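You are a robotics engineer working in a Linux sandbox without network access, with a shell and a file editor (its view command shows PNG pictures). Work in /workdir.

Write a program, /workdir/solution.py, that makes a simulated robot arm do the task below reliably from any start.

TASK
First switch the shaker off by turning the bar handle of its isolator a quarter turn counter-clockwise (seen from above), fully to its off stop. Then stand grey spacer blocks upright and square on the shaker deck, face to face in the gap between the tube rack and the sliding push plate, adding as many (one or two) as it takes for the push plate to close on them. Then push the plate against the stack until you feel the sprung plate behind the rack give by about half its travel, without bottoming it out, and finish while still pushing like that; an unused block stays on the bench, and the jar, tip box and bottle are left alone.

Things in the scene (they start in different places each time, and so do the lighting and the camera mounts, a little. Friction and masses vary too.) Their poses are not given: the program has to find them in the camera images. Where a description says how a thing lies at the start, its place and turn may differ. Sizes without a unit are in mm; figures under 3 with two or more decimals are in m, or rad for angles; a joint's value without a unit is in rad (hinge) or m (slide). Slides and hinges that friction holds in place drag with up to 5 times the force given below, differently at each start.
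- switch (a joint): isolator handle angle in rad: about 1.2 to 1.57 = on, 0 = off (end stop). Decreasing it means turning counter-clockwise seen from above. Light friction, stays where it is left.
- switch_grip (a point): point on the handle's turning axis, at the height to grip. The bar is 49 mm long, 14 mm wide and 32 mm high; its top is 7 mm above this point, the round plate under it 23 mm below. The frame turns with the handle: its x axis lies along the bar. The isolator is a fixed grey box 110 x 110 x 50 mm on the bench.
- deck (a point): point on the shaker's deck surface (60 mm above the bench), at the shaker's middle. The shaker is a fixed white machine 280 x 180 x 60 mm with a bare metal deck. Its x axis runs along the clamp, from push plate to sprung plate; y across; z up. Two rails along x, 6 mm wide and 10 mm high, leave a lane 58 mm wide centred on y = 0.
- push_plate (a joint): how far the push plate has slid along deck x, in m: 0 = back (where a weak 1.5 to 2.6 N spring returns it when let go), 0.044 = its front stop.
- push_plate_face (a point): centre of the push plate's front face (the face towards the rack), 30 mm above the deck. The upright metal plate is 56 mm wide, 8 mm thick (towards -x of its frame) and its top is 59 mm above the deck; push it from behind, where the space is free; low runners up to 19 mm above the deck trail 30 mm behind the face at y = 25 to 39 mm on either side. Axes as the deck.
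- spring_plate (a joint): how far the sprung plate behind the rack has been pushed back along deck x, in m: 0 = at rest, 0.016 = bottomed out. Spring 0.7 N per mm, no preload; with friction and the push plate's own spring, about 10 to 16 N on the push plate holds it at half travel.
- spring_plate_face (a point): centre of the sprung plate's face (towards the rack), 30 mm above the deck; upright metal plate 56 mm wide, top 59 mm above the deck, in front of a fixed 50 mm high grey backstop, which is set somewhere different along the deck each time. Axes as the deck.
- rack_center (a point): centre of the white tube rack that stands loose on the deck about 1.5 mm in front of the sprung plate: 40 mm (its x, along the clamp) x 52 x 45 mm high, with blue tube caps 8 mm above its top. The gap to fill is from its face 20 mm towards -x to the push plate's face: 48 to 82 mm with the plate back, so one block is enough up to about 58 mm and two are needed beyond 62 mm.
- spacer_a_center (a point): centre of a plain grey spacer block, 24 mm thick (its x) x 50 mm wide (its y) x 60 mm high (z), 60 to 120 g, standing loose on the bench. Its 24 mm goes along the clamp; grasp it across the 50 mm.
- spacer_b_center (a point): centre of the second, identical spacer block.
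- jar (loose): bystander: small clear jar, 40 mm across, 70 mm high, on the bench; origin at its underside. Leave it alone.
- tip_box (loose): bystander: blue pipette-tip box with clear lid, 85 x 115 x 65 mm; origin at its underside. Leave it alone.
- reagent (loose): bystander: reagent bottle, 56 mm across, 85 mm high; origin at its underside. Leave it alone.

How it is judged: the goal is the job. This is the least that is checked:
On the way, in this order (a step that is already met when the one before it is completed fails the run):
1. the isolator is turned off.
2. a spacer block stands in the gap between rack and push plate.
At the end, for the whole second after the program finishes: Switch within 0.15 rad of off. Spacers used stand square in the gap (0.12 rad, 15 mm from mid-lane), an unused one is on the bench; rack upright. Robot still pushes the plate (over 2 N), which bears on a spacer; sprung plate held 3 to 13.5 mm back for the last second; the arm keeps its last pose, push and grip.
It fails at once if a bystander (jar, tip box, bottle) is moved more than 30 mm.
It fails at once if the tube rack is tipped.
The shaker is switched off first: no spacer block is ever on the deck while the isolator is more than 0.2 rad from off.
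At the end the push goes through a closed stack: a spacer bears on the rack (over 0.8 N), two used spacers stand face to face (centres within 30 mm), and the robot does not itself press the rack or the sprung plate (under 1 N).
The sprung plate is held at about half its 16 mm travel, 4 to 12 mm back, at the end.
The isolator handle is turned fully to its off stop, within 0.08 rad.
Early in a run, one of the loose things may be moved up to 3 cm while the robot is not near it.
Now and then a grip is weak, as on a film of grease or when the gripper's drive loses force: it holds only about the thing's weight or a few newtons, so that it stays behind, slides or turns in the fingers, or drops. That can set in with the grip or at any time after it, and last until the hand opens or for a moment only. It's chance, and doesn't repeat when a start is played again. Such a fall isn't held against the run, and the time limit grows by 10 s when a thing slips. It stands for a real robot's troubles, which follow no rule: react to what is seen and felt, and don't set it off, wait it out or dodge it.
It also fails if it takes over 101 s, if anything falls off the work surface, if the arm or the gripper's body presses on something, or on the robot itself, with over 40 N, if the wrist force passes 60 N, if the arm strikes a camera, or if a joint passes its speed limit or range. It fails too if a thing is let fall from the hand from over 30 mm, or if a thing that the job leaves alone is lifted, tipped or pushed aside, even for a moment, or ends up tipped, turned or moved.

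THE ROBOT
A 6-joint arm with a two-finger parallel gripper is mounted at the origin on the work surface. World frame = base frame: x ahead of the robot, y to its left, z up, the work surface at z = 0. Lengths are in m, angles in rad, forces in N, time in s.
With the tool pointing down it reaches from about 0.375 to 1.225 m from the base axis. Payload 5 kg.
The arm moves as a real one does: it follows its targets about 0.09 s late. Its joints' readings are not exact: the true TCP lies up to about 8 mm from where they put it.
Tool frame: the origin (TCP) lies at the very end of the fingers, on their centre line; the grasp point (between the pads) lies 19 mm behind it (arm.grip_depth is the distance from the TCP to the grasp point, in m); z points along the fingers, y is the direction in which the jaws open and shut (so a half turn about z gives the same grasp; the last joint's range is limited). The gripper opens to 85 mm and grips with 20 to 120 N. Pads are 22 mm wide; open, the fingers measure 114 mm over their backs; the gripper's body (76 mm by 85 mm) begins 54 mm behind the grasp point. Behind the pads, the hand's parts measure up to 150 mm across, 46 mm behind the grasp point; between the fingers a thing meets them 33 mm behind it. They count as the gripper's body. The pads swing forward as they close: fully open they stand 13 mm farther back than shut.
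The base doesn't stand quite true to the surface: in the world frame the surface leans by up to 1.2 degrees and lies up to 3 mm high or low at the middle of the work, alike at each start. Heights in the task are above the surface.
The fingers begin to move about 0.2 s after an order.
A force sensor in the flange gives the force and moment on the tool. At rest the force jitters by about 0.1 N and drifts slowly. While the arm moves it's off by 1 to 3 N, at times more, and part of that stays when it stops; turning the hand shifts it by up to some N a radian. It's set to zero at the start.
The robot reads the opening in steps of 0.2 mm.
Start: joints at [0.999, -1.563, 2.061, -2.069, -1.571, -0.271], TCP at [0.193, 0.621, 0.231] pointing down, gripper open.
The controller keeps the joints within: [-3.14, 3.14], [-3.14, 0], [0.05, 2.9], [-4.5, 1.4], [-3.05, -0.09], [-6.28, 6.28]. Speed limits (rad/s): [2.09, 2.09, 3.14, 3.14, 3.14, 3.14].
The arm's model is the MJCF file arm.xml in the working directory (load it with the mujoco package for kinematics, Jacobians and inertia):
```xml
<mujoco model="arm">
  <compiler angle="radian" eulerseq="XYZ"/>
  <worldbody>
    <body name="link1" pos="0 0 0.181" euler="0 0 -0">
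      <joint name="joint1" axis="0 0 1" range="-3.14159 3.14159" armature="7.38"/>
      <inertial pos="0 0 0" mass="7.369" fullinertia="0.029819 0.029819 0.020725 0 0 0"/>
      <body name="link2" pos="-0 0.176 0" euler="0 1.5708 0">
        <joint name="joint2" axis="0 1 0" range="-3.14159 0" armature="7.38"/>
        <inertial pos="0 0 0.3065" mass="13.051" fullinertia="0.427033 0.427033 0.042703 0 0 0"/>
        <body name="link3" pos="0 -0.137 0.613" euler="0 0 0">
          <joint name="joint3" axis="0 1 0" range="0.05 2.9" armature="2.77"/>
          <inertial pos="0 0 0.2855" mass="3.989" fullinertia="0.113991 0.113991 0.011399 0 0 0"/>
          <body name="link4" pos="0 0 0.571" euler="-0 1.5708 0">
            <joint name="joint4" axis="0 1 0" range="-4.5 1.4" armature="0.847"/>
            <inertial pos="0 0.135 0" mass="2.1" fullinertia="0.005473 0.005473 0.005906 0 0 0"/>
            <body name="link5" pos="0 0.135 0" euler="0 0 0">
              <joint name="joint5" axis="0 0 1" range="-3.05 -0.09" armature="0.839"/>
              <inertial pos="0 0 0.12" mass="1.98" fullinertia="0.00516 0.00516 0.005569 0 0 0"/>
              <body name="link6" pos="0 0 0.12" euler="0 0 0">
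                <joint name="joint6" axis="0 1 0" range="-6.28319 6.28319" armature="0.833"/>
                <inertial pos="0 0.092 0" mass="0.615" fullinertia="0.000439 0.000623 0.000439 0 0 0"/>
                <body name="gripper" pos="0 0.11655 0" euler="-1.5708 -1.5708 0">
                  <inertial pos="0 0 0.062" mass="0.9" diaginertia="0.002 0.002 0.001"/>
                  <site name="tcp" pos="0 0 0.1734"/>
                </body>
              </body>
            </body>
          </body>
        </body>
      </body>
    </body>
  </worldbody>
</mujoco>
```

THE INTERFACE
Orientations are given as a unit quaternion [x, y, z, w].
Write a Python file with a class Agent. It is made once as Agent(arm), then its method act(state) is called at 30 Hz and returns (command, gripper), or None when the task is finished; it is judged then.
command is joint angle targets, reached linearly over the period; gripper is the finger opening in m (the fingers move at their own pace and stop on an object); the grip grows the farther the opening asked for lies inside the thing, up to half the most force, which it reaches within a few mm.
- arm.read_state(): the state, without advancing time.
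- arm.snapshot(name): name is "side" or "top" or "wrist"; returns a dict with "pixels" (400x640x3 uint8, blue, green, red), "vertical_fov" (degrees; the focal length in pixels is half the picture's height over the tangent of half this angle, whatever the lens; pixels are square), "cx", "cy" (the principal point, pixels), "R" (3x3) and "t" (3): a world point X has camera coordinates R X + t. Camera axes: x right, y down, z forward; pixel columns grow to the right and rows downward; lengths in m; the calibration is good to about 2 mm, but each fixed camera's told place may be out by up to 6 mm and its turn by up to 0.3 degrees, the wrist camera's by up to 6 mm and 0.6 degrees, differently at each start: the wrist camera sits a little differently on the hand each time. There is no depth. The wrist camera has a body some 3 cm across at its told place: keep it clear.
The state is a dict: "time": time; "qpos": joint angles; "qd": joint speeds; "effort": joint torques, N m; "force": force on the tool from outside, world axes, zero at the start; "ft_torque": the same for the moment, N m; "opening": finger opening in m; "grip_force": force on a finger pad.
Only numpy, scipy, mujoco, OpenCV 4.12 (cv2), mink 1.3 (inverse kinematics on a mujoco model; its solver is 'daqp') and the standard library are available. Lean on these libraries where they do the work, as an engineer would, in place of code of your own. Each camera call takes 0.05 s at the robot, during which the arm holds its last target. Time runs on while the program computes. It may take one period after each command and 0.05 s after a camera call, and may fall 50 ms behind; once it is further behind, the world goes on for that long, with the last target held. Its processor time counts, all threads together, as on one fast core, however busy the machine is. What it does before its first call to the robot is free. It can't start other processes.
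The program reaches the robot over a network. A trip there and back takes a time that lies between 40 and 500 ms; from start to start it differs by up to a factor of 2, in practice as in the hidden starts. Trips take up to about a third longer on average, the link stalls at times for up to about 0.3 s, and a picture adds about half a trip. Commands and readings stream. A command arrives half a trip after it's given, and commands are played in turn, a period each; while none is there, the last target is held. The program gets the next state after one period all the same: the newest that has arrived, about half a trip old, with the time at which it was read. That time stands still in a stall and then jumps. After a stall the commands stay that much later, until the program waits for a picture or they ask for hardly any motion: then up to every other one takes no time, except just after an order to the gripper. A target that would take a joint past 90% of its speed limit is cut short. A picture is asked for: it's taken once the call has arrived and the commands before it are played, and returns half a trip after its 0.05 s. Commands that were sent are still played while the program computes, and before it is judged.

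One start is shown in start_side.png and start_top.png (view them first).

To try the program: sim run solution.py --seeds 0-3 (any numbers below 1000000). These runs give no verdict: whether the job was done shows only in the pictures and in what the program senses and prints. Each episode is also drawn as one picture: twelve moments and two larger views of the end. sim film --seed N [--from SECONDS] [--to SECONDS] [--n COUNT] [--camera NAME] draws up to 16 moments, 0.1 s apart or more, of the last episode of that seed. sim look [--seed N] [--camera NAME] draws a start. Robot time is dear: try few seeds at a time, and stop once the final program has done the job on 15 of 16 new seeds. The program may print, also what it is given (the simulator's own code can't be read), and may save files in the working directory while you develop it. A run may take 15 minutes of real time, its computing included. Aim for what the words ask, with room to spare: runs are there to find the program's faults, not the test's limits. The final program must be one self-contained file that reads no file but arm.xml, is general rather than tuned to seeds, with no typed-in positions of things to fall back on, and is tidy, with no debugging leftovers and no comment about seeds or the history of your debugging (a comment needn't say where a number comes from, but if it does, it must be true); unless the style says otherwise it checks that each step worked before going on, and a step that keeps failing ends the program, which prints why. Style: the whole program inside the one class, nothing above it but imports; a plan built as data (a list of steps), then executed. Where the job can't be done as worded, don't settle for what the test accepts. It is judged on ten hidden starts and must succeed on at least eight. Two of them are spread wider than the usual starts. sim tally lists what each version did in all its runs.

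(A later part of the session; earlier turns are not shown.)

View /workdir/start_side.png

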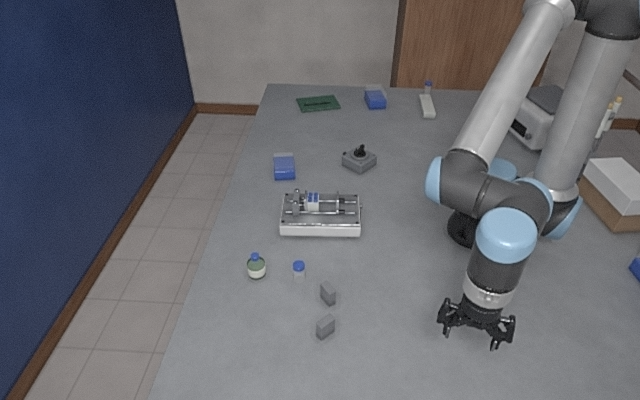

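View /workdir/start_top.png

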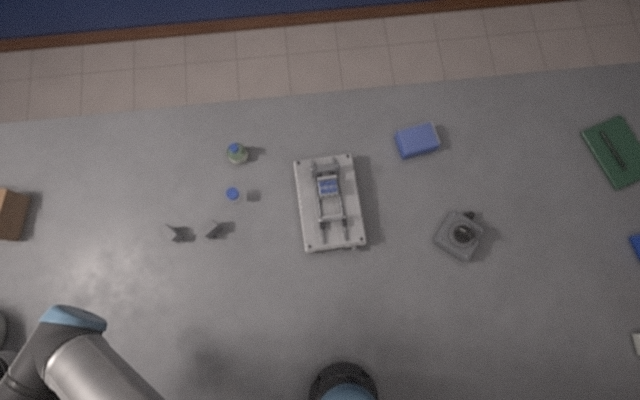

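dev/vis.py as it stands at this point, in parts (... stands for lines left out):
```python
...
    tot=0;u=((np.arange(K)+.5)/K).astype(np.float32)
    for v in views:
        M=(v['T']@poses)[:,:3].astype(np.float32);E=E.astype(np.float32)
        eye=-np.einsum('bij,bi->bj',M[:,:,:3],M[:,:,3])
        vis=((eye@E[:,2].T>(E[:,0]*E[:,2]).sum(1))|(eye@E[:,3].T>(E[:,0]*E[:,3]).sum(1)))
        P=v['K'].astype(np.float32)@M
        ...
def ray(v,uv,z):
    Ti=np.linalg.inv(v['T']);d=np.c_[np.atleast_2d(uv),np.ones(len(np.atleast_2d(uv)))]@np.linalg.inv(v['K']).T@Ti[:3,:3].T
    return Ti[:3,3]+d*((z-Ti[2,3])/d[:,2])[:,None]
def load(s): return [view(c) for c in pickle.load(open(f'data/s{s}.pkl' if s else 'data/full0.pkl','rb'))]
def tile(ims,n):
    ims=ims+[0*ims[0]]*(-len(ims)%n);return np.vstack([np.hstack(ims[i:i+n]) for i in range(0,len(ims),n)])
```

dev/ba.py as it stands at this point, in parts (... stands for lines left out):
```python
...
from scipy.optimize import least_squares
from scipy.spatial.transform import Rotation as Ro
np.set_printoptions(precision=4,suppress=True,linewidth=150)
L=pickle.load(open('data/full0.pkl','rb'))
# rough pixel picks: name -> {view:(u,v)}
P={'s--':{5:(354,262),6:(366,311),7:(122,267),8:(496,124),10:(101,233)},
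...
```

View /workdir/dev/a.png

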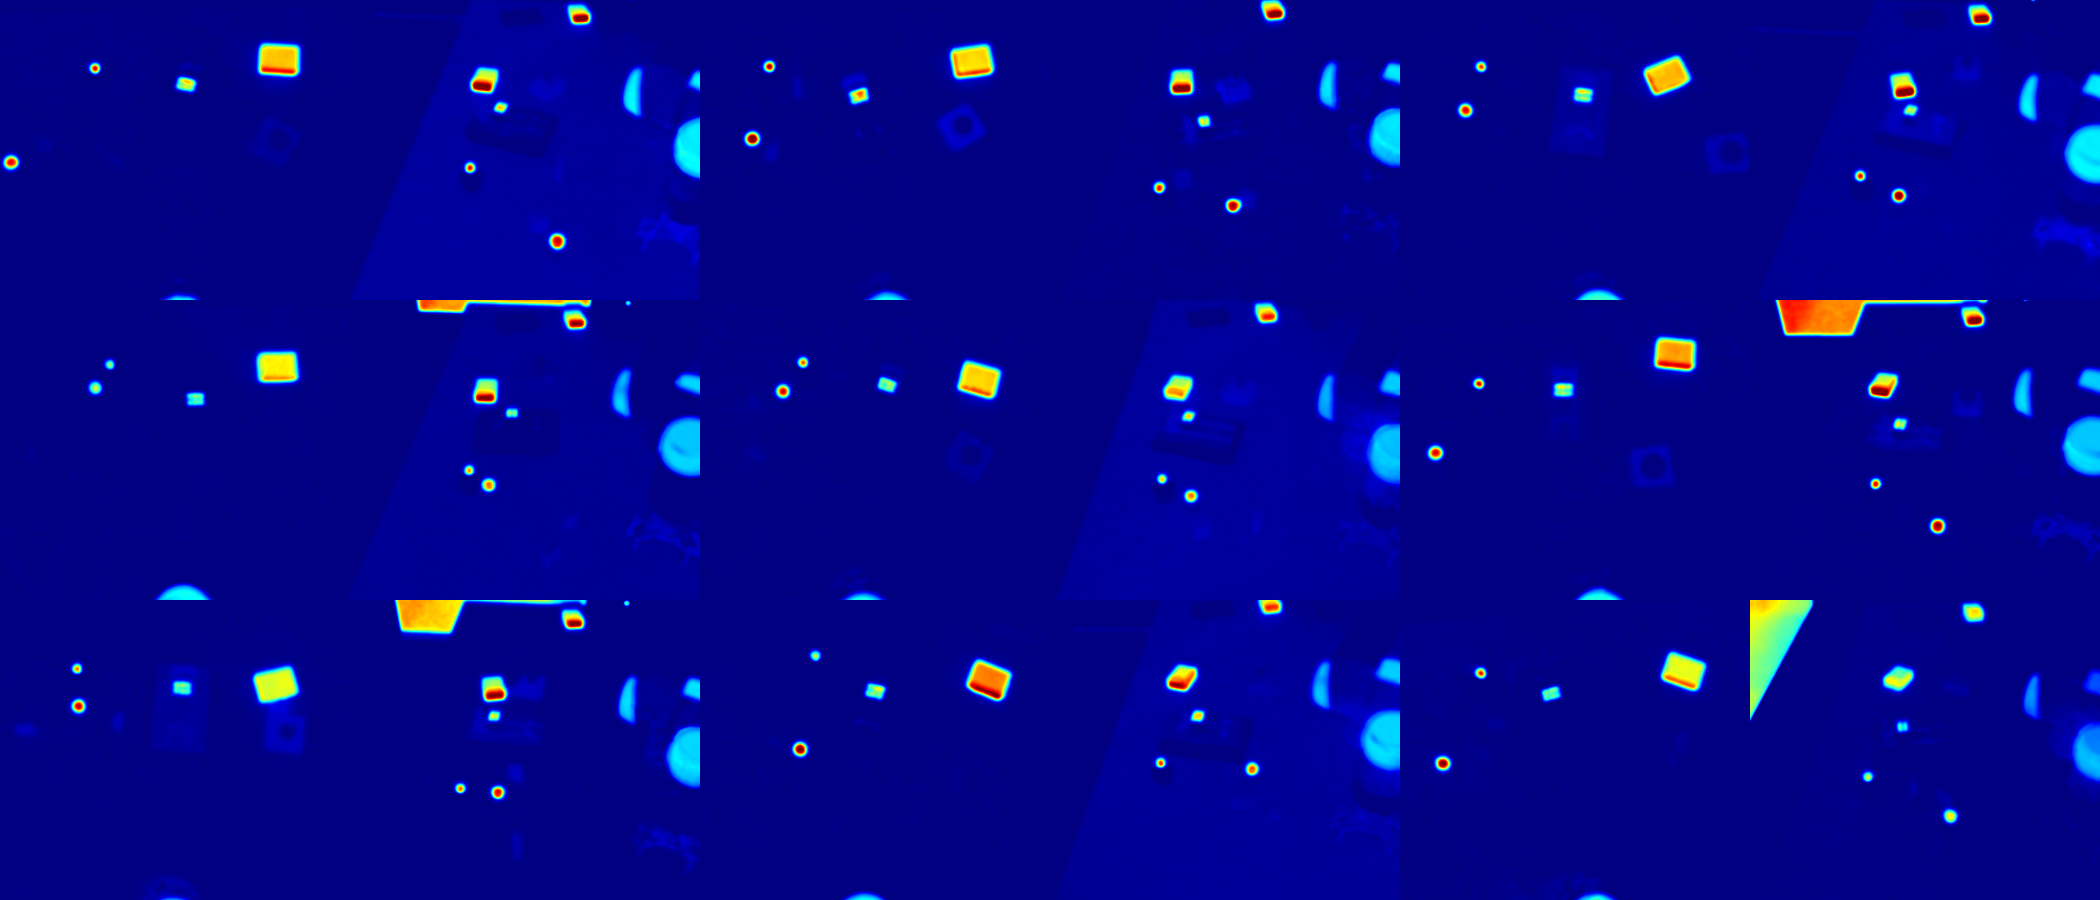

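```bash
cd /workdir; cat > solution.py <<'E'
import itertools
from types import SimpleNamespace

import cv2
import mink
import mujoco
import numpy as np
from scipy.optimize import least_squares
from scipy.spatial.transform import Rotation


class Agent:
    """Switches the shaker off, fills its clamp with spacers and presses the clamp half home.

    The plan is a list of steps. A step is a generator that yields once per control
    period, checks its own result and raises Fault if that is not right.

    Poses are 4x4 matrices. The hand frame has its origin at the TCP, z back along the
    fingers (up, when they point down), y along the jaws and x towards the wrist camera.
    Things are found by fitting models of their edges to the pictures.
    """

    class Fault(Exception):
        """A step did not do what it should."""

    RATE = 30
    JOINT_SPEED = 0.75 * np.array([2.09, 2.09, 3.14, 3.14, 3.14, 3.14])
    REACH = (0.36, 1.0)
    OPEN = 0.085
    TRAVEL_HEIGHT = 0.155           # of the empty hand above the bench
    CARRY_HEIGHT = 0.135            # of a carried spacer's underside

    SPACER = np.array([0.024, 0.050, 0.060])
    GRIP_DEPTH = 0.028              # of the TCP under a spacer's top
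    DECK_HEIGHT = 0.060
    DECK_SIZE = np.array([0.280, 0.180])
    SCREWS = np.array([(x, y, 0.0005) for x in (-0.127, 0.127) for y in (-0.075, 0.075)])
    CAPS = np.array([(x, y, 0.053) for x in (-0.010, 0.010) for y in (-0.0172, 0, 0.0172)])
    PAD_CORNERS = np.array([(x, y, 0.0137) for x in (-0.011, 0.0103) for y in (-0.043, 0.043)])
    RACK_HALF = 0.020
    RACK_PLAY = 0.0015
    ONE_SPACER_GAP = 0.059          # widest gap that one spacer closes
    PLATE_THICKNESS = 0.008
    PLATE_TRAVEL = 0.044
    PAD_HALF = 0.011
    SPRING_RATE = 700.0
    HALF_TRAVEL = 0.008
    BAR_TOP = 0.094                 # of the isolator's handle above the bench

    def __init__(self, arm):
        self.arm = arm
        self.robot = mink.Configuration(mujoco.MjModel.from_xml_path("arm.xml"))
        self.tcp_task = mink.FrameTask("tcp", "site", position_cost=1.0, orientation_cost=0.3)
        self.flip = self.frame(rx=np.pi)
        self.random = np.random.default_rng(0)
        self.make_models()

        self.state = self.joints = None
        self.opening = self.OPEN
        self.told_mount = self.mount = None     # wrist camera in the hand frame
        self.corrections = {}                   # of the fixed cameras' told poses
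        self.bench = np.eye(4)                  # z = 0 in this frame is the work surface
        self.deck = self.isolator = None
        self.rack_x = self.plate_x = None       # rack centre and push plate face on the deck
        self.spacers_needed = None
        self.off_yaw = None
        self.bystanders = []                    # (position, radius)
        self.loose = []                         # spacers on the bench
        self.stack = []                         # spacers in the gap, from the rack back

        self.plan = [
            dict(name="survey the shaker", run=self.survey, tries=2),
            dict(name="switch the isolator off", run=self.switch_off, tries=3),
            dict(name="stand the first spacer in the gap", run=self.add_spacer, tries=4),
            dict(name="stand the second spacer in the gap", run=self.add_spacer, tries=4,
                 needed=lambda: len(self.stack) < self.spacers_needed),
            dict(name="press the clamp", run=self.press_clamp, tries=2),
        ]
        self.runner = self.execute(self.plan)

    def act(self, state):
        self.state = state
        if self.joints is None:
            self.joints = np.array(state["qpos"])
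        try:
            next(self.runner)
        except StopIteration:
            return None
        return self.joints, self.opening

    def execute(self, plan):
        for step in plan:
            if "needed" in step and not step["needed"]():
                continue
            for _ in range(step["tries"]):
                try:
                    yield from step["run"]()
                except self.Fault as fault:
                    self.report(f"{step['name']}: {fault}")
                else:
                    self.report(f"{step['name']}: done")
                    break
            else:
                self.report(f"giving up: could not {step['name']} in {step['tries']} tries")
                return

    def report(self, text):
        print(f"[{self.state['time']:5.1f} s] {text}")

    def require(self, condition, fault):
        if not condition:
            raise self.Fault(fault)

    # ------------------------------------------------------------------ survey

    def survey(self):
        """Find the shaker and the isolator, calibrate the cameras and measure the gap."""
        yield from self.hold(1)
        top, side, own = self.look("top"), self.look("side"), self.look("wrist")
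        pads, quality = self.fit([own], self.pad_edges, own.hand, xy=0.008, z=0.008, yaw=0.012,
                                 samples=2500, rounds=10)
        self.require(quality > 0.6, "cannot make out the finger pads")
        pad_pixels = self.project(own, self.apply(pads, self.PAD_CORNERS))
        self.mount = np.linalg.inv(own.from_world @ pads)
        deck = self.spot_shaker(top)

        views, sightings = [], []
        for hand in (self.frame(0.0, -0.062, 0.125, rz=np.pi / 2), self.frame(-0.040, 0.012, 0.190)):
            yield from self.move(self.unwound(deck @ hand))
            view = yield from self.look_down()
            deck, rack, seen = self.sight_deck(view, deck)
            views.append(view)
            sightings += seen
        self.calibrate(own, pad_pixels, sightings, deck, rack)
        for view in views:
            self.locate_camera(view)
        self.bench = self.deck @ self.frame(z=-self.DECK_HEIGHT)
        for view in (top, side):
            self.register(view)

        places = np.arange(-0.090, -0.020, 0.0003)
        scores = self.score(views, self.plate_edges, self.deck @ self.frame(places))
        self.require(scores.max() > 0.35, "cannot make out the push plate")
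        self.plate_x = places[scores.argmax()]
        gap = self.rack_x - self.RACK_HALF - self.plate_x
        self.require(0.040 < gap < 0.090, f"a gap of {gap * 1e3:.0f} mm cannot be right")
        self.spacers_needed = 1 if gap <= self.ONE_SPACER_GAP else 2
        self.report(f"the gap is {gap * 1e3:.1f} mm and takes {self.spacers_needed} spacer(s)")
        self.isolator = self.spot_isolator(top, side)

    def spot_shaker(self, top):
        """Rough deck pose: the best rectangle round any blue patch, taken as the tube caps."""
        patches = np.array([p for p, _ in self.blue_patches(top, self.DECK_HEIGHT + self.CAPS[0, 2])])
        self.require(len(patches), "no tube caps in sight")
        i, yaw, rack_x = self.grid(np.arange(len(patches)), np.arange(0, 2 * np.pi, 0.06),
                                   np.arange(0.008, 0.055, 0.008))
        poses = self.frame(*patches[i, :2].T, self.DECK_HEIGHT, rz=yaw) @ self.frame(-rack_x)
        best = poses[self.score([top], self.deck_edges[:4], poses, coarse=True, points=12).argmax()]
        deck, quality = self.fit([top], self.deck_edges, best, xy=0.008, yaw=0.05, samples=200, rounds=4)
        self.require(quality > 0.45, "no shaker in sight")
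        return deck

    def sight_deck(self, view, deck):
        """Deck and rack poses in one wrist view, and the pixels of their screws and caps."""
        deck, _ = self.fit([view], self.deck_edges, deck, xy=0.015, z=0.012, yaw=0.04, samples=1500)
        deck, _ = self.fit([view], self.deck_edges, deck, xy=0.002, z=0.003, tilt=0.02, yaw=0.005)
        rack, quality = self.sight_rack(view, deck, np.arange(0, 0.065, 0.001))
        self.require(quality > 0.4, "cannot make out the tube rack")
        seen = [(view, len(self.SCREWS) + i, pixel)
                for i, pixel in enumerate(self.project(view, self.apply(rack, self.CAPS)))]
        for i, place in enumerate(self.SCREWS):
            screw, quality = self.fit([view], self.ring(0.005), deck @ self.frame(*place),
                                      xy=0.002, samples=100, rounds=4)
            if quality > 0.6:
                seen.append((view, i, self.project(view, screw[:3, 3])))
        self.require(len(seen) >= len(self.CAPS) + 2, "cannot make out the deck's screws")
        return deck, rack, seen

    def sight_rack(self, view, deck, places):
        poses = deck @ self.frame(places)
        best = poses[self.score([view], self.cap_edges, poses, coarse=True).argmax()]
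        return self.fit([view], self.cap_edges, best, xy=0.004, z=0.001, yaw=0.05, samples=200)

    def calibrate(self, own, pad_pixels, sightings, deck, rack):
        """Bundle adjustment of the wrist camera's mount, the deck and the rack."""
        def unpack(x):
            return self.told_mount @ self.frame(*x[:6]), deck @ self.frame(*x[6:12])

        def errors(x):
            self.mount, pose = unpack(x)
            points = np.vstack([self.apply(pose, self.SCREWS),
                                self.apply(pose @ self.frame(x[12], x[13], rz=x[14]), self.CAPS)])
            terms = [x[:3] / 0.013, x[3:6] / 0.02]
            for view, i, pixel in sightings:
                self.locate_camera(view)
                terms.append((self.project(view, points[i]) - pixel) * (1 if i < len(self.SCREWS) else 0.4))
            self.locate_camera(own)
            terms.append(0.5 * (self.project(own, self.apply(own.hand, self.PAD_CORNERS)) - pad_pixels).ravel())
            return np.concatenate(terms)

        start = np.r_[np.zeros(12), self.relative(deck, rack)[0, 3], 0, 0]
        best = least_squares(errors, start, loss="soft_l1", f_scale=0.5, x_scale=0.01)
        self.mount, self.deck = unpack(best.x)
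        self.rack_x = best.x[12]
        self.require(np.sqrt(np.mean(best.fun ** 2)) < 0.6, "the views of the deck disagree")

    def register(self, view):
        """Shift a fixed camera so that it sees the deck where the wrist camera does."""
        seen, quality = self.fit([view], self.deck_edges, self.deck, xy=0.020, yaw=0.012, samples=400)
        if quality > 0.4:
            self.corrections[view.name] = self.corrections.get(view.name, np.eye(4)) @ seen @ np.linalg.inv(self.deck)
            self.locate_camera(view)

    def spot_isolator(self, top, side):
        """Rough isolator pose: the best match to its box round any dark spot."""
        grey = np.log(top.pixels.mean(2) + 20)
        dark = cv2.GaussianBlur(grey, (0, 0), 14) - cv2.GaussianBlur(grey, (0, 0), 5)
        rows, cols = np.nonzero((dark == cv2.dilate(dark, np.ones((15, 15)))) & (dark > 0.04))
        spots = self.back_project(top, np.c_[cols, rows], 0.07)
        spots = [spots[i] for i in np.argsort(-dark[rows, cols])
                 if self.reachable(spots[i], 0.05) and self.shaker_distance(spots[i]) > 0.04]
        self.require(spots, "no isolator in sight")
        fits = [self.fit([top, side], self.isolator_edges, self.on_bench(spot), xy=0.012, yaw=np.pi / 4,
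                         samples=400, rounds=4) for spot in spots[:4]]
        return max(fits, key=lambda found: found[1])[0]

    # ---------------------------------------------------------------- isolator

    def switch_off(self):
        """Turn the handle counter-clockwise until the stop is felt, and see that it stays there."""
        bearing = np.arctan2(*self.isolator[1::-1, 3])
        above = self.on_bench(self.isolator[:3, 3], self.TRAVEL_HEIGHT + 0.01, bearing - 0.5)
        self.opening = self.OPEN
        yield from self.travel(above @ self.frame(-0.035, 0.01))
        first = yield from self.look_down()
        box, quality = self.fit([first], self.isolator_edges, self.isolator, xy=0.015, z=0.004,
                                yaw=np.pi / 4, samples=3000, rounds=10)
        self.require(quality > 0.35, "cannot make out the isolator")
        self.isolator = box
        handle = self.sight_handle([first])

        yaw = self.nearest(self.yaw_of(handle), bearing - 0.6, np.pi)
        hover = self.on_bench(box[:3, 3], self.BAR_TOP + 0.035, yaw)
        yield from self.move(hover @ self.frame(-0.012))
        views = [first, (yield from self.look_down())]
        self.isolator, _ = self.fit(views, self.isolator_edges, box, xy=0.002, z=0.004, yaw=0.02, rounds=10)
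        yaw = self.nearest(self.yaw_of(self.sight_handle(views)), yaw, np.pi)
        if self.off_yaw is None:    # off lies along a side of the box, about 1.4 rad on from here
            self.off_yaw = self.nearest(self.yaw_of(self.isolator), yaw + 1.385, np.pi / 2)
        off_yaw = self.nearest(self.off_yaw, yaw + 0.7, np.pi)

        def hand(angle, height=self.BAR_TOP - 0.020):
            return self.isolator @ self.frame(z=height, rz=angle - self.yaw_of(self.isolator))

        self.opening = 0.040
        yield from self.move(hand(yaw, self.BAR_TOP + 0.012), speed=0.2)
        touched = yield from self.feel_down(hand(yaw), speed=0.04, limit=12.0)
        if not touched:
            yield from self.close_on(0.014, squeeze=0.002)
            yield from self.turn_to_stop(hand, yaw, off_yaw)
        yield from self.open_to(0.045)
        self.opening = self.OPEN
        yield from self.move(self.hand() @ self.frame(z=0.045), self.hand() @ self.frame(-0.025, 0, 0.075))
        self.require(not touched, "the fingers came down on the handle")

        view = yield from self.look_down()
        left = self.nearest(off_yaw - self.yaw_of(self.sight_handle([view])), 0.7, np.pi)
        self.report(f"the handle is {left:.3f} rad from off")
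        self.require(abs(left) < 0.05, "the handle is not at its stop")

    def sight_handle(self, views):
        poses = self.isolator @ self.frame(rz=np.arange(0, 2 * np.pi, 0.02))
        best = poses[self.score(views, self.handle_edges, poses, coarse=True).argmax()]
        handle, quality = self.fit(views, self.handle_edges, best, xy=0.0015, z=0.001, yaw=0.08, samples=200)
        self.require(quality > 0.35, "cannot make out the handle")
        return handle

    def turn_to_stop(self, hand, yaw, off_yaw):
        if off_yaw - yaw > 0.15:
            yield from self.move(hand(off_yaw - 0.08), turn_rate=1.3)
            yaw = off_yaw - 0.08
        yield from self.settle()
        drag = self.state["ft_torque"][2]
        for angle in np.arange(yaw, off_yaw + 0.10, 0.15 / self.RATE):
            if drag - self.state["ft_torque"][2] > 0.4:
                break
            self.joints = self.solve(hand(angle), self.joints)
            yield
        yield from self.settle()

    # ----------------------------------------------------------------- spacers

    def add_spacer(self):
        """Fetch a spacer from the bench and stand it in the gap."""
        if not self.loose:
            yield from self.find_spacers()
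        spacer = yield from self.inspect(self.loose.pop(0))
        held = yield from self.pick(spacer)
        yield from self.place_in_gap(held)

    def find_spacers(self):
        yield from self.hold(1)
        views = [self.look("top"), self.look("side")]
        self.bystanders = [(p, 0.028 if size < 0.06 else 0.07)
                           for p, size in self.blue_patches(views[0], 0.075) if self.shaker_distance(p) > 0]
        found = self.spot_spacers(views)
        self.require(found, "no spacer in sight")
        self.loose = [pose for pose, _ in found[:2 - len(self.stack)]]
        self.loose.sort(key=lambda pose: -min(self.finger_room(pose), 0.03))

    def spot_spacers(self, views):
        """(pose, quality) of everything on the bench that looks like a spacer, best first."""
        x, y = self.grid(np.arange(-0.3, 0.5, 0.006), np.arange(-0.7, 0.7, 0.006))
        places = np.c_[x, y, np.full(len(x), self.SPACER[2] / 2)]
        world = self.apply(self.bench, places)
        free = self.reachable(world, 0.03) & (self.shaker_distance(world) > 0.012)
        for centre, radius in self.bystanders + [(self.isolator[:3, 3], 0.07)]:
            free &= np.linalg.norm(world[:, :2] - centre[:2], axis=1) > radius + 0.008
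        places, world = places[free], world[free]
        busy = np.min([self.busyness(view, world) for view in views], axis=0)
        places = places[np.argsort(-busy)[:1500]]
        i, yaw = self.grid(np.arange(len(places)), np.arange(0, np.pi, np.pi / 10))
        poses = self.bench @ self.frame(*places[i].T, rz=yaw)
        scores = self.score(views, self.spacer_edges, poses, coarse=True, points=4)
        found = []
        for _ in range(6):
            best = poses[scores.argmax()]
            scores[np.linalg.norm(poses[:, :2, 3] - best[:2, 3], axis=1) < 0.04] = -1
            found.append(self.fit(views, self.spacer_edges, best, xy=0.008, z=0.003, yaw=0.4, samples=200, rounds=6))
        return sorted(found, key=lambda entry: -entry[1])

    def finger_room(self, spacer):
        """Least distance from the fingers round this spacer to anything else."""
        fingers = self.apply(spacer, np.array([(0, -0.04, 0), (0, 0.04, 0)]))
        others = self.bystanders + [(pose[:3, 3], 0.025) for pose in self.loose if pose is not spacer]
        room = [np.linalg.norm(fingers[:, :2] - centre[:2], axis=1).min() - radius for centre, radius in others]
        return min(room + [self.shaker_distance(fingers).min()]) - 0.015

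    def inspect(self, spacer):
        """Hover over a spacer and measure its pose, turned the way that suits the hand."""
        self.opening = self.OPEN
        views = []
        for reach, turn in ((0.035, np.pi / 2), (0.006, 0.15), (0.006, 0.15)):
            hover = self.on_bench(spacer[:3, 3], 0.125, self.grip_yaw(spacer)) @ self.frame(-0.02)
            yield from self.travel(hover)
            views.append((yield from self.look_down()))
            guess = spacer
            if reach > 0.01:
                spacer = self.search(views, self.spacer_edges, spacer, reach, turn)
            spacer, quality = self.fit(views, self.spacer_edges, spacer, xy=0.004, z=0.005, yaw=0.12, rounds=10)
            self.report(f"DBG spacer {quality:.2f} {np.round(self.relative(guess, spacer)[:3, 3], 4)} {self.yaw_of(spacer) - self.yaw_of(guess):.2f} z {self.relative(self.bench, spacer)[2, 3]:.4f}")
            self.require(quality > 0.4, "the spacer is not where it was seen")
            spacer = spacer @ self.frame(rz=self.grip_yaw(spacer) - self.yaw_of(spacer))
            offset = self.relative(hover @ self.frame(0.02), spacer)
            if np.hypot(*offset[:2, 3]) < 0.012 and abs(self.yaw_of(offset)) < 0.4:
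                break
        return spacer

    def grip_yaw(self, spacer):
        return self.nearest(self.yaw_of(spacer), self.yaw_of(self.deck) + 0.2, np.pi)

    def pick(self, spacer):
        """Grip a standing spacer across its width; returns its pose in the hand."""
        grip = spacer @ self.frame(z=self.SPACER[2] / 2 - self.GRIP_DEPTH)
        self.opening = self.SPACER[1] + 0.014
        yield from self.move(grip @ self.frame(z=self.GRIP_DEPTH + 0.008), speed=0.3)
        touched = yield from self.feel_down(grip, speed=0.05, limit=10.0)
        if not touched:
            yield from self.close_on(self.SPACER[1], squeeze=0.008)
        if touched or not self.holding():
            yield from self.withdraw()
            raise self.Fault("could not grip the spacer")
        return self.relative(grip, spacer)

    def holding(self):
        return self.state["grip_force"] > 3 and abs(self.state["opening"] - self.SPACER[1]) < 0.004

    def withdraw(self):
        yield from self.open_to(self.SPACER[1] + 0.014)
        yield from self.move(self.raised(self.hand(), self.TRAVEL_HEIGHT))

    def next_slot(self):
        """Pose of the next spacer in the gap, which shares the free length out evenly."""
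        front = self.rack_x - self.RACK_HALF
        if self.stack:
            front = self.relative(self.deck, self.stack[-1])[0, 3] - self.SPACER[0] / 2
        to_come = self.spacers_needed - len(self.stack)
        room = (front - self.plate_x - to_come * self.SPACER[0]) / (to_come + 1)
        if to_come > 1:
            room = min(room, 0.005)
        return self.deck @ self.frame(front - room - self.SPACER[0] / 2, 0, self.SPACER[2] / 2)

    def place_in_gap(self, held):
        slot = self.next_slot()
        height = self.CARRY_HEIGHT - held[2, 3] + self.SPACER[2] / 2
        yield from self.travel(self.raised(slot, height), height, speed=0.5)
        view = yield from self.look_down()
        seen, quality = self.fit([view], self.held_edges, view.hand @ held, xy=0.003, z=0.01, tilt=(0, 0.1), samples=1500, rounds=10)
        self.report(f"DBG held {quality:.2f} {np.round(self.relative(view.hand @ held, seen)[:3, 3], 4)} {self.relative(view.hand, seen)[0, 2]:.3f}")
        self.require(self.holding(), "the spacer slipped from the fingers")
        hand = slot @ np.linalg.inv(held)
        yield from self.move(hand @ self.frame(z=0.070), speed=0.1)
        yield from self.feel_down(hand @ self.frame(z=0.003), speed=0.05, limit=6.0)
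        yield from self.feel_down(hand @ self.frame(z=-0.002), speed=0.004, limit=2.0)
        yield from self.open_to(self.SPACER[1] + 0.014)
        yield from self.move(hand @ self.frame(z=0.05), speed=0.25)
        self.opening = self.OPEN
        yield from self.move(hand @ self.frame(-0.035, 0, 0.085))
        view = yield from self.look_down()
        spacer, quality = self.fit([view], self.spacer_edges[self.spacer_edges[:, :2, 2].min(1) > 0], slot, xy=0.004, z=0.001, yaw=0.1)
        self.report(f"DBG placed {quality:.2f} {np.round(self.relative(slot, spacer)[:3, 3], 4)} {self.yaw_of(self.relative(slot, spacer)):.3f}")
        self.stack.append(spacer)

    # ------------------------------------------------------------------- clamp

    def press_clamp(self):
        """Push the plate until the sprung plate is felt to have given half its travel."""
        def hand(travel, height=0.036):
            return self.deck @ self.frame(self.plate_x - self.PLATE_THICKNESS - self.PAD_HALF + travel, 0, height)

        closed = self.rack_x - self.RACK_HALF - self.plate_x - len(self.stack) * self.SPACER[0] + self.RACK_PLAY
        self.opening = 0.0
        yield from self.move(hand(-0.008, 0.085))
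        yield from self.open_to(0.0)
        touched = yield from self.feel_down(hand(-0.008), speed=0.05, limit=10.0)
        self.report(f"DBG closed {closed} {touched}")
        yield from self.settle()
        yield from self.hold(6)
        for travel in np.arange(-0.008, closed + self.HALF_TRAVEL, 0.008 / self.RATE):
            self.joints = self.solve(hand(travel), self.joints)
            yield
        yield from self.settle()
        view = yield from self.look_down()
        rack, quality = self.sight_rack(view, self.deck, self.rack_x + np.arange(-0.004, 0.02, 0.001))
        self.report(f"DBG rack {quality:.2f} {self.relative(self.deck, rack)[0, 3] - self.rack_x}")

    # ------------------------------------------------------------------ motion

    def hand(self, joints=None):
        """Pose of the hand at these joint angles, by default the commanded ones."""
        self.robot.update(self.joints if joints is None else joints)
        return self.robot.get_transform_frame_to_world("tcp", "site").as_matrix() @ self.flip

    def solve(self, hand, start):
        self.robot.update(start)
        self.tcp_task.set_target(mink.SE3.from_matrix(hand @ self.flip))
        for _ in range(20):
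            step = mink.solve_ik(self.robot, [self.tcp_task], 1.0, "daqp", damping=1e-8)
            self.robot.integrate_inplace(step, 1.0)
            if np.abs(step).max() < 0.004:
                return self.robot.q
        raise self.Fault("a pose is out of reach")

    def move(self, *goals, speed=0.7, turn_rate=2.2):
        """Move through the goals in straight minimum-jerk legs that overlap to round the corners."""
        marks = np.array([np.r_[pose[:3, 3], Rotation.from_matrix(pose[:3, :3]).as_euler("ZYX")]
                          for pose in (self.hand(), *goals)])
        legs = np.diff(marks, axis=0)
        lengths, turns = np.linalg.norm(legs[:, :3], axis=1), np.abs(legs[:, 3:]).max(1)
        times = np.max([1.875 * lengths / speed, np.sqrt(5.8 * lengths / 2.0),
                        1.875 * turns / turn_rate, np.sqrt(5.8 * turns / 9.0)], axis=0) + 0.05
        starts = np.r_[0, np.cumsum(times[:-1] - 0.4 * np.minimum(times[:-1], times[1:]))]
        duration = starts[-1] + times[-1]
        clock = np.linspace(0, duration, int(np.ceil(duration * self.RATE)) + 1)
        phase = np.clip((clock[1:, None] - starts) / times, 0, 1)
        path = [self.joints]
        for mark in marks[0] + (10 * phase ** 3 - 15 * phase ** 4 + 6 * phase ** 5) @ legs:
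            pose = self.frame(*mark[:3], *Rotation.from_euler("ZYX", mark[3:]).as_rotvec())
            path.append(self.solve(pose, path[-1]))
        path = np.array(path)
        stretch = max(1.0, (np.abs(np.diff(path, axis=0)) * self.RATE / self.JOINT_SPEED).max())
        for now in np.linspace(0, duration, int(np.ceil((len(path) - 1) * stretch)) + 1)[1:]:
            self.joints = np.array([np.interp(now, clock, angles) for angles in path.T])
            yield

    def travel(self, goal, height=TRAVEL_HEIGHT, speed=0.7):
        """Move to the goal, keeping above everything on the bench on the way."""
        here = self.hand()
        goals = [goal]
        if np.linalg.norm(goal[:2, 3] - here[:2, 3]) > 0.06:
            if self.height_of(here) < height - 0.012:
                goals.insert(0, self.raised(here, height))
            if self.height_of(goal) < height - 0.012:
                goals.insert(-1, self.raised(goal, height))
        yield from self.move(*goals, speed=speed)

    def feel_down(self, goal, speed, limit):
        """Creep straight to the goal, stopping if pushed back; returns whether that happened."""
        yield from self.settle()
        start, rest = self.hand(), self.state["force"][2]
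        shift = goal[:3, 3] - start[:3, 3]
        steps = int(np.ceil(np.linalg.norm(shift) / speed * self.RATE)) + 1
        for i in range(1, steps + 1):
            if self.state["force"][2] - rest > limit:
                self.joints = np.array(self.state["qpos"])
                yield from self.settle()
                return True
            self.joints = self.solve(self.frame(*(shift * (i / steps - 1))) @ goal, self.joints)
            yield
        return False

    def hold(self, periods):
        for _ in range(periods):
            yield

    def settle(self):
        """Wait until the readings show the arm at rest where it was sent."""
        for _ in range(2 * self.RATE):
            if np.abs(self.state["qpos"] - self.joints).max() < 0.001 and np.abs(self.state["qd"]).max() < 0.015:
                return
            yield

    def open_to(self, opening):
        self.opening = opening
        for _ in range(2 * self.RATE):
            yield
            if abs(self.state["opening"] - opening) < 0.004:
                return

    def close_on(self, width, squeeze):
        """Close on a thing of this width and wait for the fingers to come to rest."""
        self.opening = width - squeeze
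        resting = 0
        for _ in range(2 * self.RATE):
            yield
            resting += self.state["opening"] < width + 0.002
            if resting > 5:
                return

    # ---------------------------------------------------------------- geometry

    @staticmethod
    def frame(x=0.0, y=0.0, z=0.0, rx=0.0, ry=0.0, rz=0.0):
        """Pose from a shift and a rotation vector; arrays give an array of poses."""
        values = np.stack(np.broadcast_arrays(x, y, z, rx, ry, rz), axis=-1).astype(float)
        shape = values.shape[:-1]
        pose = np.zeros(shape + (4, 4))
        pose[..., :3, :3] = Rotation.from_rotvec(values[..., 3:].reshape(-1, 3)).as_matrix().reshape(shape + (3, 3))
        pose[..., :3, 3] = values[..., :3]
        pose[..., 3, 3] = 1
        return pose

    @staticmethod
    def apply(pose, points):
        return points @ pose[:3, :3].T + pose[:3, 3]

    @staticmethod
    def relative(base, pose):
        return np.linalg.inv(base) @ pose

    @staticmethod
    def grid(*axes):
        return [axis.ravel() for axis in np.meshgrid(*axes)]

    @staticmethod
    def yaw_of(pose):
        return np.arctan2(-pose[0, 1], pose[1, 1])

    @staticmethod
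    def nearest(angle, wanted, period):
        """The angle, changed by whole periods to lie nearest the wanted one."""
        return angle + period * np.round((wanted - angle) / period)

    def unwound(self, pose):
        return pose

    def height_of(self, pose):
        return self.relative(self.bench, pose)[2, 3]

    def raised(self, pose, height):
        return self.frame(*(self.bench[:3, 2] * (height - self.height_of(pose)))) @ pose

    def on_bench(self, point, height=0.0, yaw=0.0):
        """Upright pose over this point, at a height above the bench and a yaw in the world."""
        x, y, _ = self.apply(np.linalg.inv(self.bench), point)
        return self.bench @ self.frame(x, y, height, rz=yaw - self.yaw_of(self.bench))

    def reachable(self, points, margin=0.0):
        radius = np.hypot(points[..., 0], points[..., 1])
        return (radius > self.REACH[0] - margin) & (radius < self.REACH[1]) & (points[..., 0] > 0.1)

    def shaker_distance(self, points):
        """Distance outside the shaker's footprint; negative inside it."""
        return (np.abs(self.apply(np.linalg.inv(self.deck), points)[..., :2]) - self.DECK_SIZE / 2).max(-1)

    # ------------------------------------------------------------- edge models

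    def make_models(self):
        """A model is an array of edges: two end points and the normals of the two faces there."""
        self.deck_edges = np.vstack([self.rectangle(0.270, 0.170)] + [self.ring(0.005, p) for p in self.SCREWS])
        self.cap_edges = np.vstack([self.ring(0.007, p) for p in self.CAPS])
        self.plate_edges = np.vstack([self.box((0.008, 0.056, 0.048), (-0.004, 0, 0.035))]
                                     + [self.rectangle(0.022, 0.014, (-0.019, y, 0.019)) for y in (-0.032, 0.032)])
        self.isolator_edges = np.vstack(
            [self.rectangle(0.104, 0.104, (0, 0, 0.050)), self.ring(0.0367, (0, 0, 0.053), 12),
             self.ring(0.0263, (0, 0, 0.060), 12)]
            + [self.ring(0.0035, (x, y, 0.0513), 6) for x in (-0.044, 0.044) for y in (-0.044, 0.044)])
        self.handle_edges = np.vstack([self.box((0.049, 0.014, 0.030), (0, 0, self.BAR_TOP - 0.017)),
                                       self.rectangle(0.0187, 0.0026, (0.013, 0, self.BAR_TOP))])
        self.spacer_edges = self.box(self.SPACER)
        self.held_edges = self.spacer_edges
        (back, _, tip), (front, gap, _) = self.PAD_CORNERS[[0, -1]]
        self.pad_edges = np.array([
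            [(a[0], side * a[1], a[2]), (b[0], side * b[1], b[2]), (0, 0, 1), (0, 0, 1)]
            for side in (-1, 1) for a, b in (
                ((front - 0.002, gap, tip), (back + 0.003, gap, tip)),
                ((back, gap, tip + 0.004), (back, gap, tip + 0.022)),
                ((front, gap + 0.001, tip), (front, gap + 0.006, tip)),
                ((front, gap + 0.0013, tip + 0.002), (front, gap + 0.0013, tip + 0.030)))])

    @staticmethod
    def box(size, centre=(0, 0, 0)):
        half, axes = np.array(size) / 2, np.eye(3)
        edges = []
        for along, first, second in itertools.product(range(3), (-1, 1), (-1, 1)):
            normals = first * axes[(along + 1) % 3], second * axes[(along + 2) % 3]
            middle = centre + sum(normals) * half
            edges.append([middle - axes[along] * half, middle + axes[along] * half, *normals])
        return np.array(edges)

    @staticmethod
    def polygon(corners):
        up = np.broadcast_to((0.0, 0.0, 1.0), corners.shape)
        return np.stack([corners, np.roll(corners, -1, axis=0), up, up], axis=1)

    def rectangle(self, length, width, centre=(0, 0, 0)):
        return self.polygon(centre + np.array([(1, 1, 0), (-1, 1, 0), (-1, -1, 0), (1, -1, 0)]) * (length, width, 0) / 2)

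    def ring(self, radius, centre=(0, 0, 0), sides=8):
        angles = np.arange(sides) * 2 * np.pi / sides
        radius = radius / (1 - (np.pi / sides) ** 2 / 3)    # so that the sides straddle the circle
        return self.polygon(centre + radius * np.c_[np.cos(angles), np.sin(angles), np.zeros(sides)])

    # ------------------------------------------------------------------ vision

    def look(self, name):
        shot = self.arm.snapshot(name)
        pixels = np.asarray(shot["pixels"])
        focal = len(pixels) / 2 / np.tan(np.radians(shot["vertical_fov"]) / 2)
        told = np.eye(4)
        told[:3, :3], told[:3, 3] = shot["R"], shot["t"]
        view = SimpleNamespace(name=name, pixels=pixels, told=told, gradients={},
                               lens=np.array([(focal, 0, shot["cx"]), (0, focal, shot["cy"]), (0, 0, 1)]))
        if name == "wrist":
            if self.told_mount is None:
                self.told_mount = self.mount = np.linalg.inv(told @ self.hand(self.state["qpos"]))
            view.hand = np.linalg.inv(self.told_mount @ told)
        self.locate_camera(view)
        return view

    def look_down(self):
        """Take a wrist picture once the arm has caught up with its commands."""
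        yield from self.hold(5)
        view = self.look("wrist")
        yield
        return view

    def locate_camera(self, view):
        if view.name == "wrist":
            view.from_world = np.linalg.inv(view.hand @ self.mount)
        else:
            view.from_world = view.told @ self.corrections.get(view.name, np.eye(4))

    def project(self, view, points):
        rays = self.apply(view.from_world, points) @ view.lens.T
        return rays[..., :2] / rays[..., 2:]

    def back_project(self, view, pixels, height):
        """World points seen at these pixels, at a height above the bench."""
        camera = np.linalg.inv(view.from_world @ self.bench)
        rays = np.c_[pixels, np.ones(len(pixels))] @ np.linalg.inv(view.lens).T @ camera[:3, :3].T
        return self.apply(self.bench, camera[:3, 3] + rays * (height - camera[2, 3]) / rays[:, 2:])

    def blue_patches(self, view, height):
        """(position, width) of the blue things within reach."""
        colour = cv2.GaussianBlur(view.pixels.astype(np.float32), (0, 0), 1.5)
        blue = (colour[..., 0] - colour[..., 1:].mean(2)) / (colour.mean(2) + 20)
        _, _, stats, centres = cv2.connectedComponentsWithStats((blue - np.median(blue) > 0.1).astype(np.uint8))
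        points = self.back_project(view, centres, height)
        widths = np.sqrt(stats[:, cv2.CC_STAT_AREA]) * self.apply(view.from_world, points)[:, 2] / view.lens[0, 0]
        return [(p, width) for p, width in zip(points, widths) if 0.012 < width < 0.2 and self.reachable(p, 0.05)]

    def gradients(self, view, coarse):
        """Gradients of brightness and of hue, scaled by the contrast round about."""
        if coarse not in view.gradients:
            blur = 2.0 if coarse else 0.8
            blue, green, red = cv2.split(cv2.log(view.pixels.astype(np.float32) + 20))
            layers = (cv2.GaussianBlur((blue + green + red) / 3, (0, 0), blur),
                      cv2.GaussianBlur(2 * green - blue - red, (0, 0), blur + 0.5))
            slopes = [cv2.Sobel(layer, cv2.CV_32F, dx, 1 - dx, scale=1 / 8) for layer in layers for dx in (1, 0)]
            energy = cv2.GaussianBlur(sum(slope * slope for slope in slopes), (0, 0), 2 * blur + 1)
            contrast = np.sqrt(energy + (0.012 / blur) ** 2)
            view.gradients[coarse] = cv2.merge([slope / contrast for slope in slopes])
        return view.gradients[coarse]

    def busyness(self, view, points):
        """How much edge there is in the picture round each point."""
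        edges = cv2.GaussianBlur(np.linalg.norm(self.gradients(view, True), axis=2), (0, 0), 5)
        cols, rows = np.round(self.project(view, points)).astype(int).T
        inside = (cols >= 0) & (cols < edges.shape[1]) & (rows >= 0) & (rows < edges.shape[0])
        return np.where(inside, edges[rows * inside, cols * inside], 0)

    def score(self, views, edges, poses, coarse=False, points=6):
        """For each pose, how well the model's visible edges lie on edges in the pictures."""
        edges = edges.astype(np.float32)
        along = ((np.arange(points) + 0.5) / points).astype(np.float32)
        total = 0
        for view in views:
            seen = (view.from_world @ poses)[:, :3].astype(np.float32)
            eye = -np.einsum("bij,bi->bj", seen[:, :, :3], seen[:, :, 3])
            visible = np.logical_or(*[eye @ edges[:, k].T > (edges[:, 0] * edges[:, k]).sum(1) for k in (2, 3)])
            camera = view.lens.astype(np.float32) @ seen
            rays = [camera[:, :, :3] @ edges[:, k].T + camera[:, :, 3:] for k in (0, 1)]
            start, end = [ray[:, :2] / np.maximum(ray[:, 2:], 1e-3) for ray in rays]
            span = end - start
            length = np.hypot(span[:, 0], span[:, 1]) + 1e-6
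            cols, rows = [(start[:, k, :, None] + span[:, k, :, None] * along).reshape(len(poses), -1) for k in (0, 1)]
            slope = cv2.remap(self.gradients(view, coarse), cols, rows, cv2.INTER_LINEAR)
            slope = np.einsum("bekc->cbe", slope.reshape(len(poses), -1, points, 4)) / points
            dx, dy = span[:, 0] / length, span[:, 1] / length
            across = np.hypot(slope[0] * dy - slope[1] * dx, slope[2] * dy - slope[3] * dx)
            match = across - 0.5 * np.abs(slope[0] * dx + slope[1] * dy)
            weight = visible * np.sqrt(length)
            total = total + (match * weight).sum(1) / (weight.sum(1) + 1e-6)
        return total / len(views)

    def search(self, views, edges, pose, reach, turn):
        """Best pose on a grid of shifts and turns round this one."""
        shifts = np.arange(-reach, reach, 0.0025)
        x, y, yaw = self.grid(shifts, shifts, np.arange(-turn, turn, 0.13))
        poses = pose @ self.frame(x, y, rz=yaw)
        return poses[self.score(views, edges, poses, coarse=True, points=4).argmax()]

    def fit(self, views, edges, pose, xy=0.0, z=0.0, tilt=0.0, yaw=0.0, samples=500, rounds=8):
        """Best pose within these spreads of the given one, by differential evolution; and its score."""
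        spread = np.r_[np.broadcast_to(xy, 2), z, np.broadcast_to(tilt, 2), yaw]
        trials = self.random.uniform(-1, 1, (samples, 6)) * spread
        trials[0] = 0
        for stage in range(rounds):
            scores = self.score(views, edges, pose @ self.frame(*trials.T), coarse=stage < rounds // 3)
            elite = trials[np.argsort(-scores)[:12]]
            base, plus, minus = [elite[self.random.integers(0, count, 120)] for count in (6, 12, 12)]
            trials = base + 0.6 * (plus - minus) + self.random.normal(0, 0.02, base.shape) * spread
            trials = np.vstack([elite[:6], np.clip(trials, -1.5 * spread, 1.5 * spread)])
        return pose @ self.frame(*elite[0]), scores.max()
E
cat > dev/t4.py <<'E'
import sys;sys.path.insert(0,'.')
from vis import *
from solution import Agent
class Arm: 
    def snapshot(s,n): return s.next
ims=[]
for s in range(9):
    L=pickle.load(open(f'data/s{s}.pkl' if s else 'data/full0.pkl','rb'))
    seq=[L[0],L[1],L[2]]+([L[4],L[5]] if s else [L[7],L[5]])
    arm=Arm();arm.snapshot=lambda n:seq.pop(0)
    A=Agent(arm);A.state=L[2]['state'];A.joints=A.state['qpos'].copy()
    t=time.process_time()
    try:
        for _ in A.survey(): pass
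    except A.Fault as e: print('FAULT',e);continue
    t1=time.process_time()
    seq=[L[0],L[1]];views=[A.look('top'),A.look('side')]
    A.bystanders=[(p,0.028 if size<0.06 else 0.07) for p,size in A.blue_patches(views[0],0.075) if A.shaker_distance(p)>0]
    f=A.spot_spacers(views)
    print(s,'cpu %.2f %.2f'%(t1-t,time.process_time()-t1),A.isolator[:2,3],{k:v[:2,3].round(3) for k,v in A.corrections.items()},[round(float(q),2) for _,q in f],len(A.bystanders))
    v=dict(px=views[1].pixels,T=views[1].from_world,K=views[1].lens);im=draw(v,A.isolator_edges,A.isolator,2)
    for i,(p,q) in enumerate(f): draw(v,A.spacer_edges,p,2,im,(0,255,0) if i<2 else (0,0,255))
    ims.append(im[220:760,380:900])
cv2.imwrite('dev/a.png',tile(ims,3))
E
python dev/t4.py
```

```text
[  0.6 s] the gap is 76.1 mm and takes 2 spacer(s)
0 cpu 0.67 0.45 [ 0.4672 -0.2969] {'top': array([-0.   ,  0.005]), 'side': array([-0.012,  0.017])} [0.66, 0.66, 0.6, 0.55, 0.55, 0.48] 5
[  0.5 s] the gap is 59.7 mm and takes 2 spacer(s)
1 cpu 0.68 0.50 [0.2913 0.6405] {'top': array([-0.021,  0.015]), 'side': array([-0.001,  0.013])} [0.82, 0.66, 0.57, 0.54, 0.53, 0.49] 5
[  0.6 s] the gap is 69.4 mm and takes 2 spacer(s)
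2 cpu 0.72 0.55 [0.43   0.3566] {'top': array([0.002, 0.004]), 'side': array([-0.001,  0.034])} [0.57, 0.55, 0.52, 0.5, 0.5, 0.48] 5
[  0.6 s] the gap is 52.5 mm and takes 1 spacer(s)
3 cpu 0.74 0.36 [ 0.4768 -0.4279] {'top': array([-0.004, -0.005]), 'side': array([-0.008,  0.006])} [0.84, 0.72, 0.72, 0.71, 0.58, 0.56] 5
[  0.5 s] the gap is 69.3 mm and takes 2 spacer(s)
4 cpu 0.69 0.53 [ 0.4639 -0.2676] {'top': array([-0.019, -0.007]), 'side': array([-0.011,  0.016])} [0.88, 0.86, 0.64, 0.57, 0.5, 0.41] 5
[  0.8 s] the gap is 50.3 mm and takes 1 spacer(s)
5 cpu 0.68 0.49 [0.5725 0.2816] {'top': array([-0.01 ,  0.014]), 'side': array([-0.004,  0.018])} [0.65, 0.62, 0.53, 0.53, 0.52, 0.49] 5
[  0.6 s] the gap is 83.2 mm and takes 2 spacer(s)
6 cpu 0.73 0.54 [ 0.5083 -0.3272] {'top': array([-0.007, -0.006])} [0.79, 0.64, 0.61, 0.58, 0.51, 0.48] 5
[  0.6 s] the gap is 59.0 mm and takes 2 spacer(s)
7 cpu 0.87 0.68 [ 0.3852 -0.2774] {'top': array([-0.007, -0.003]), 'side': array([-0.002,  0.002])} [1.0, 0.84, 0.82, 0.64, 0.61, 0.61] 5
[  0.6 s] the gap is 78.0 mm and takes 2 spacer(s)
8 cpu 0.66 0.40 [ 0.397  -0.3429] {'top': array([-0.004, -0.003]), 'side': array([-0.008, -0.01 ])} [0.74, 0.63, 0.62, 0.62, 0.6, 0.58] 5
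```

View /workdir/dev/a.png

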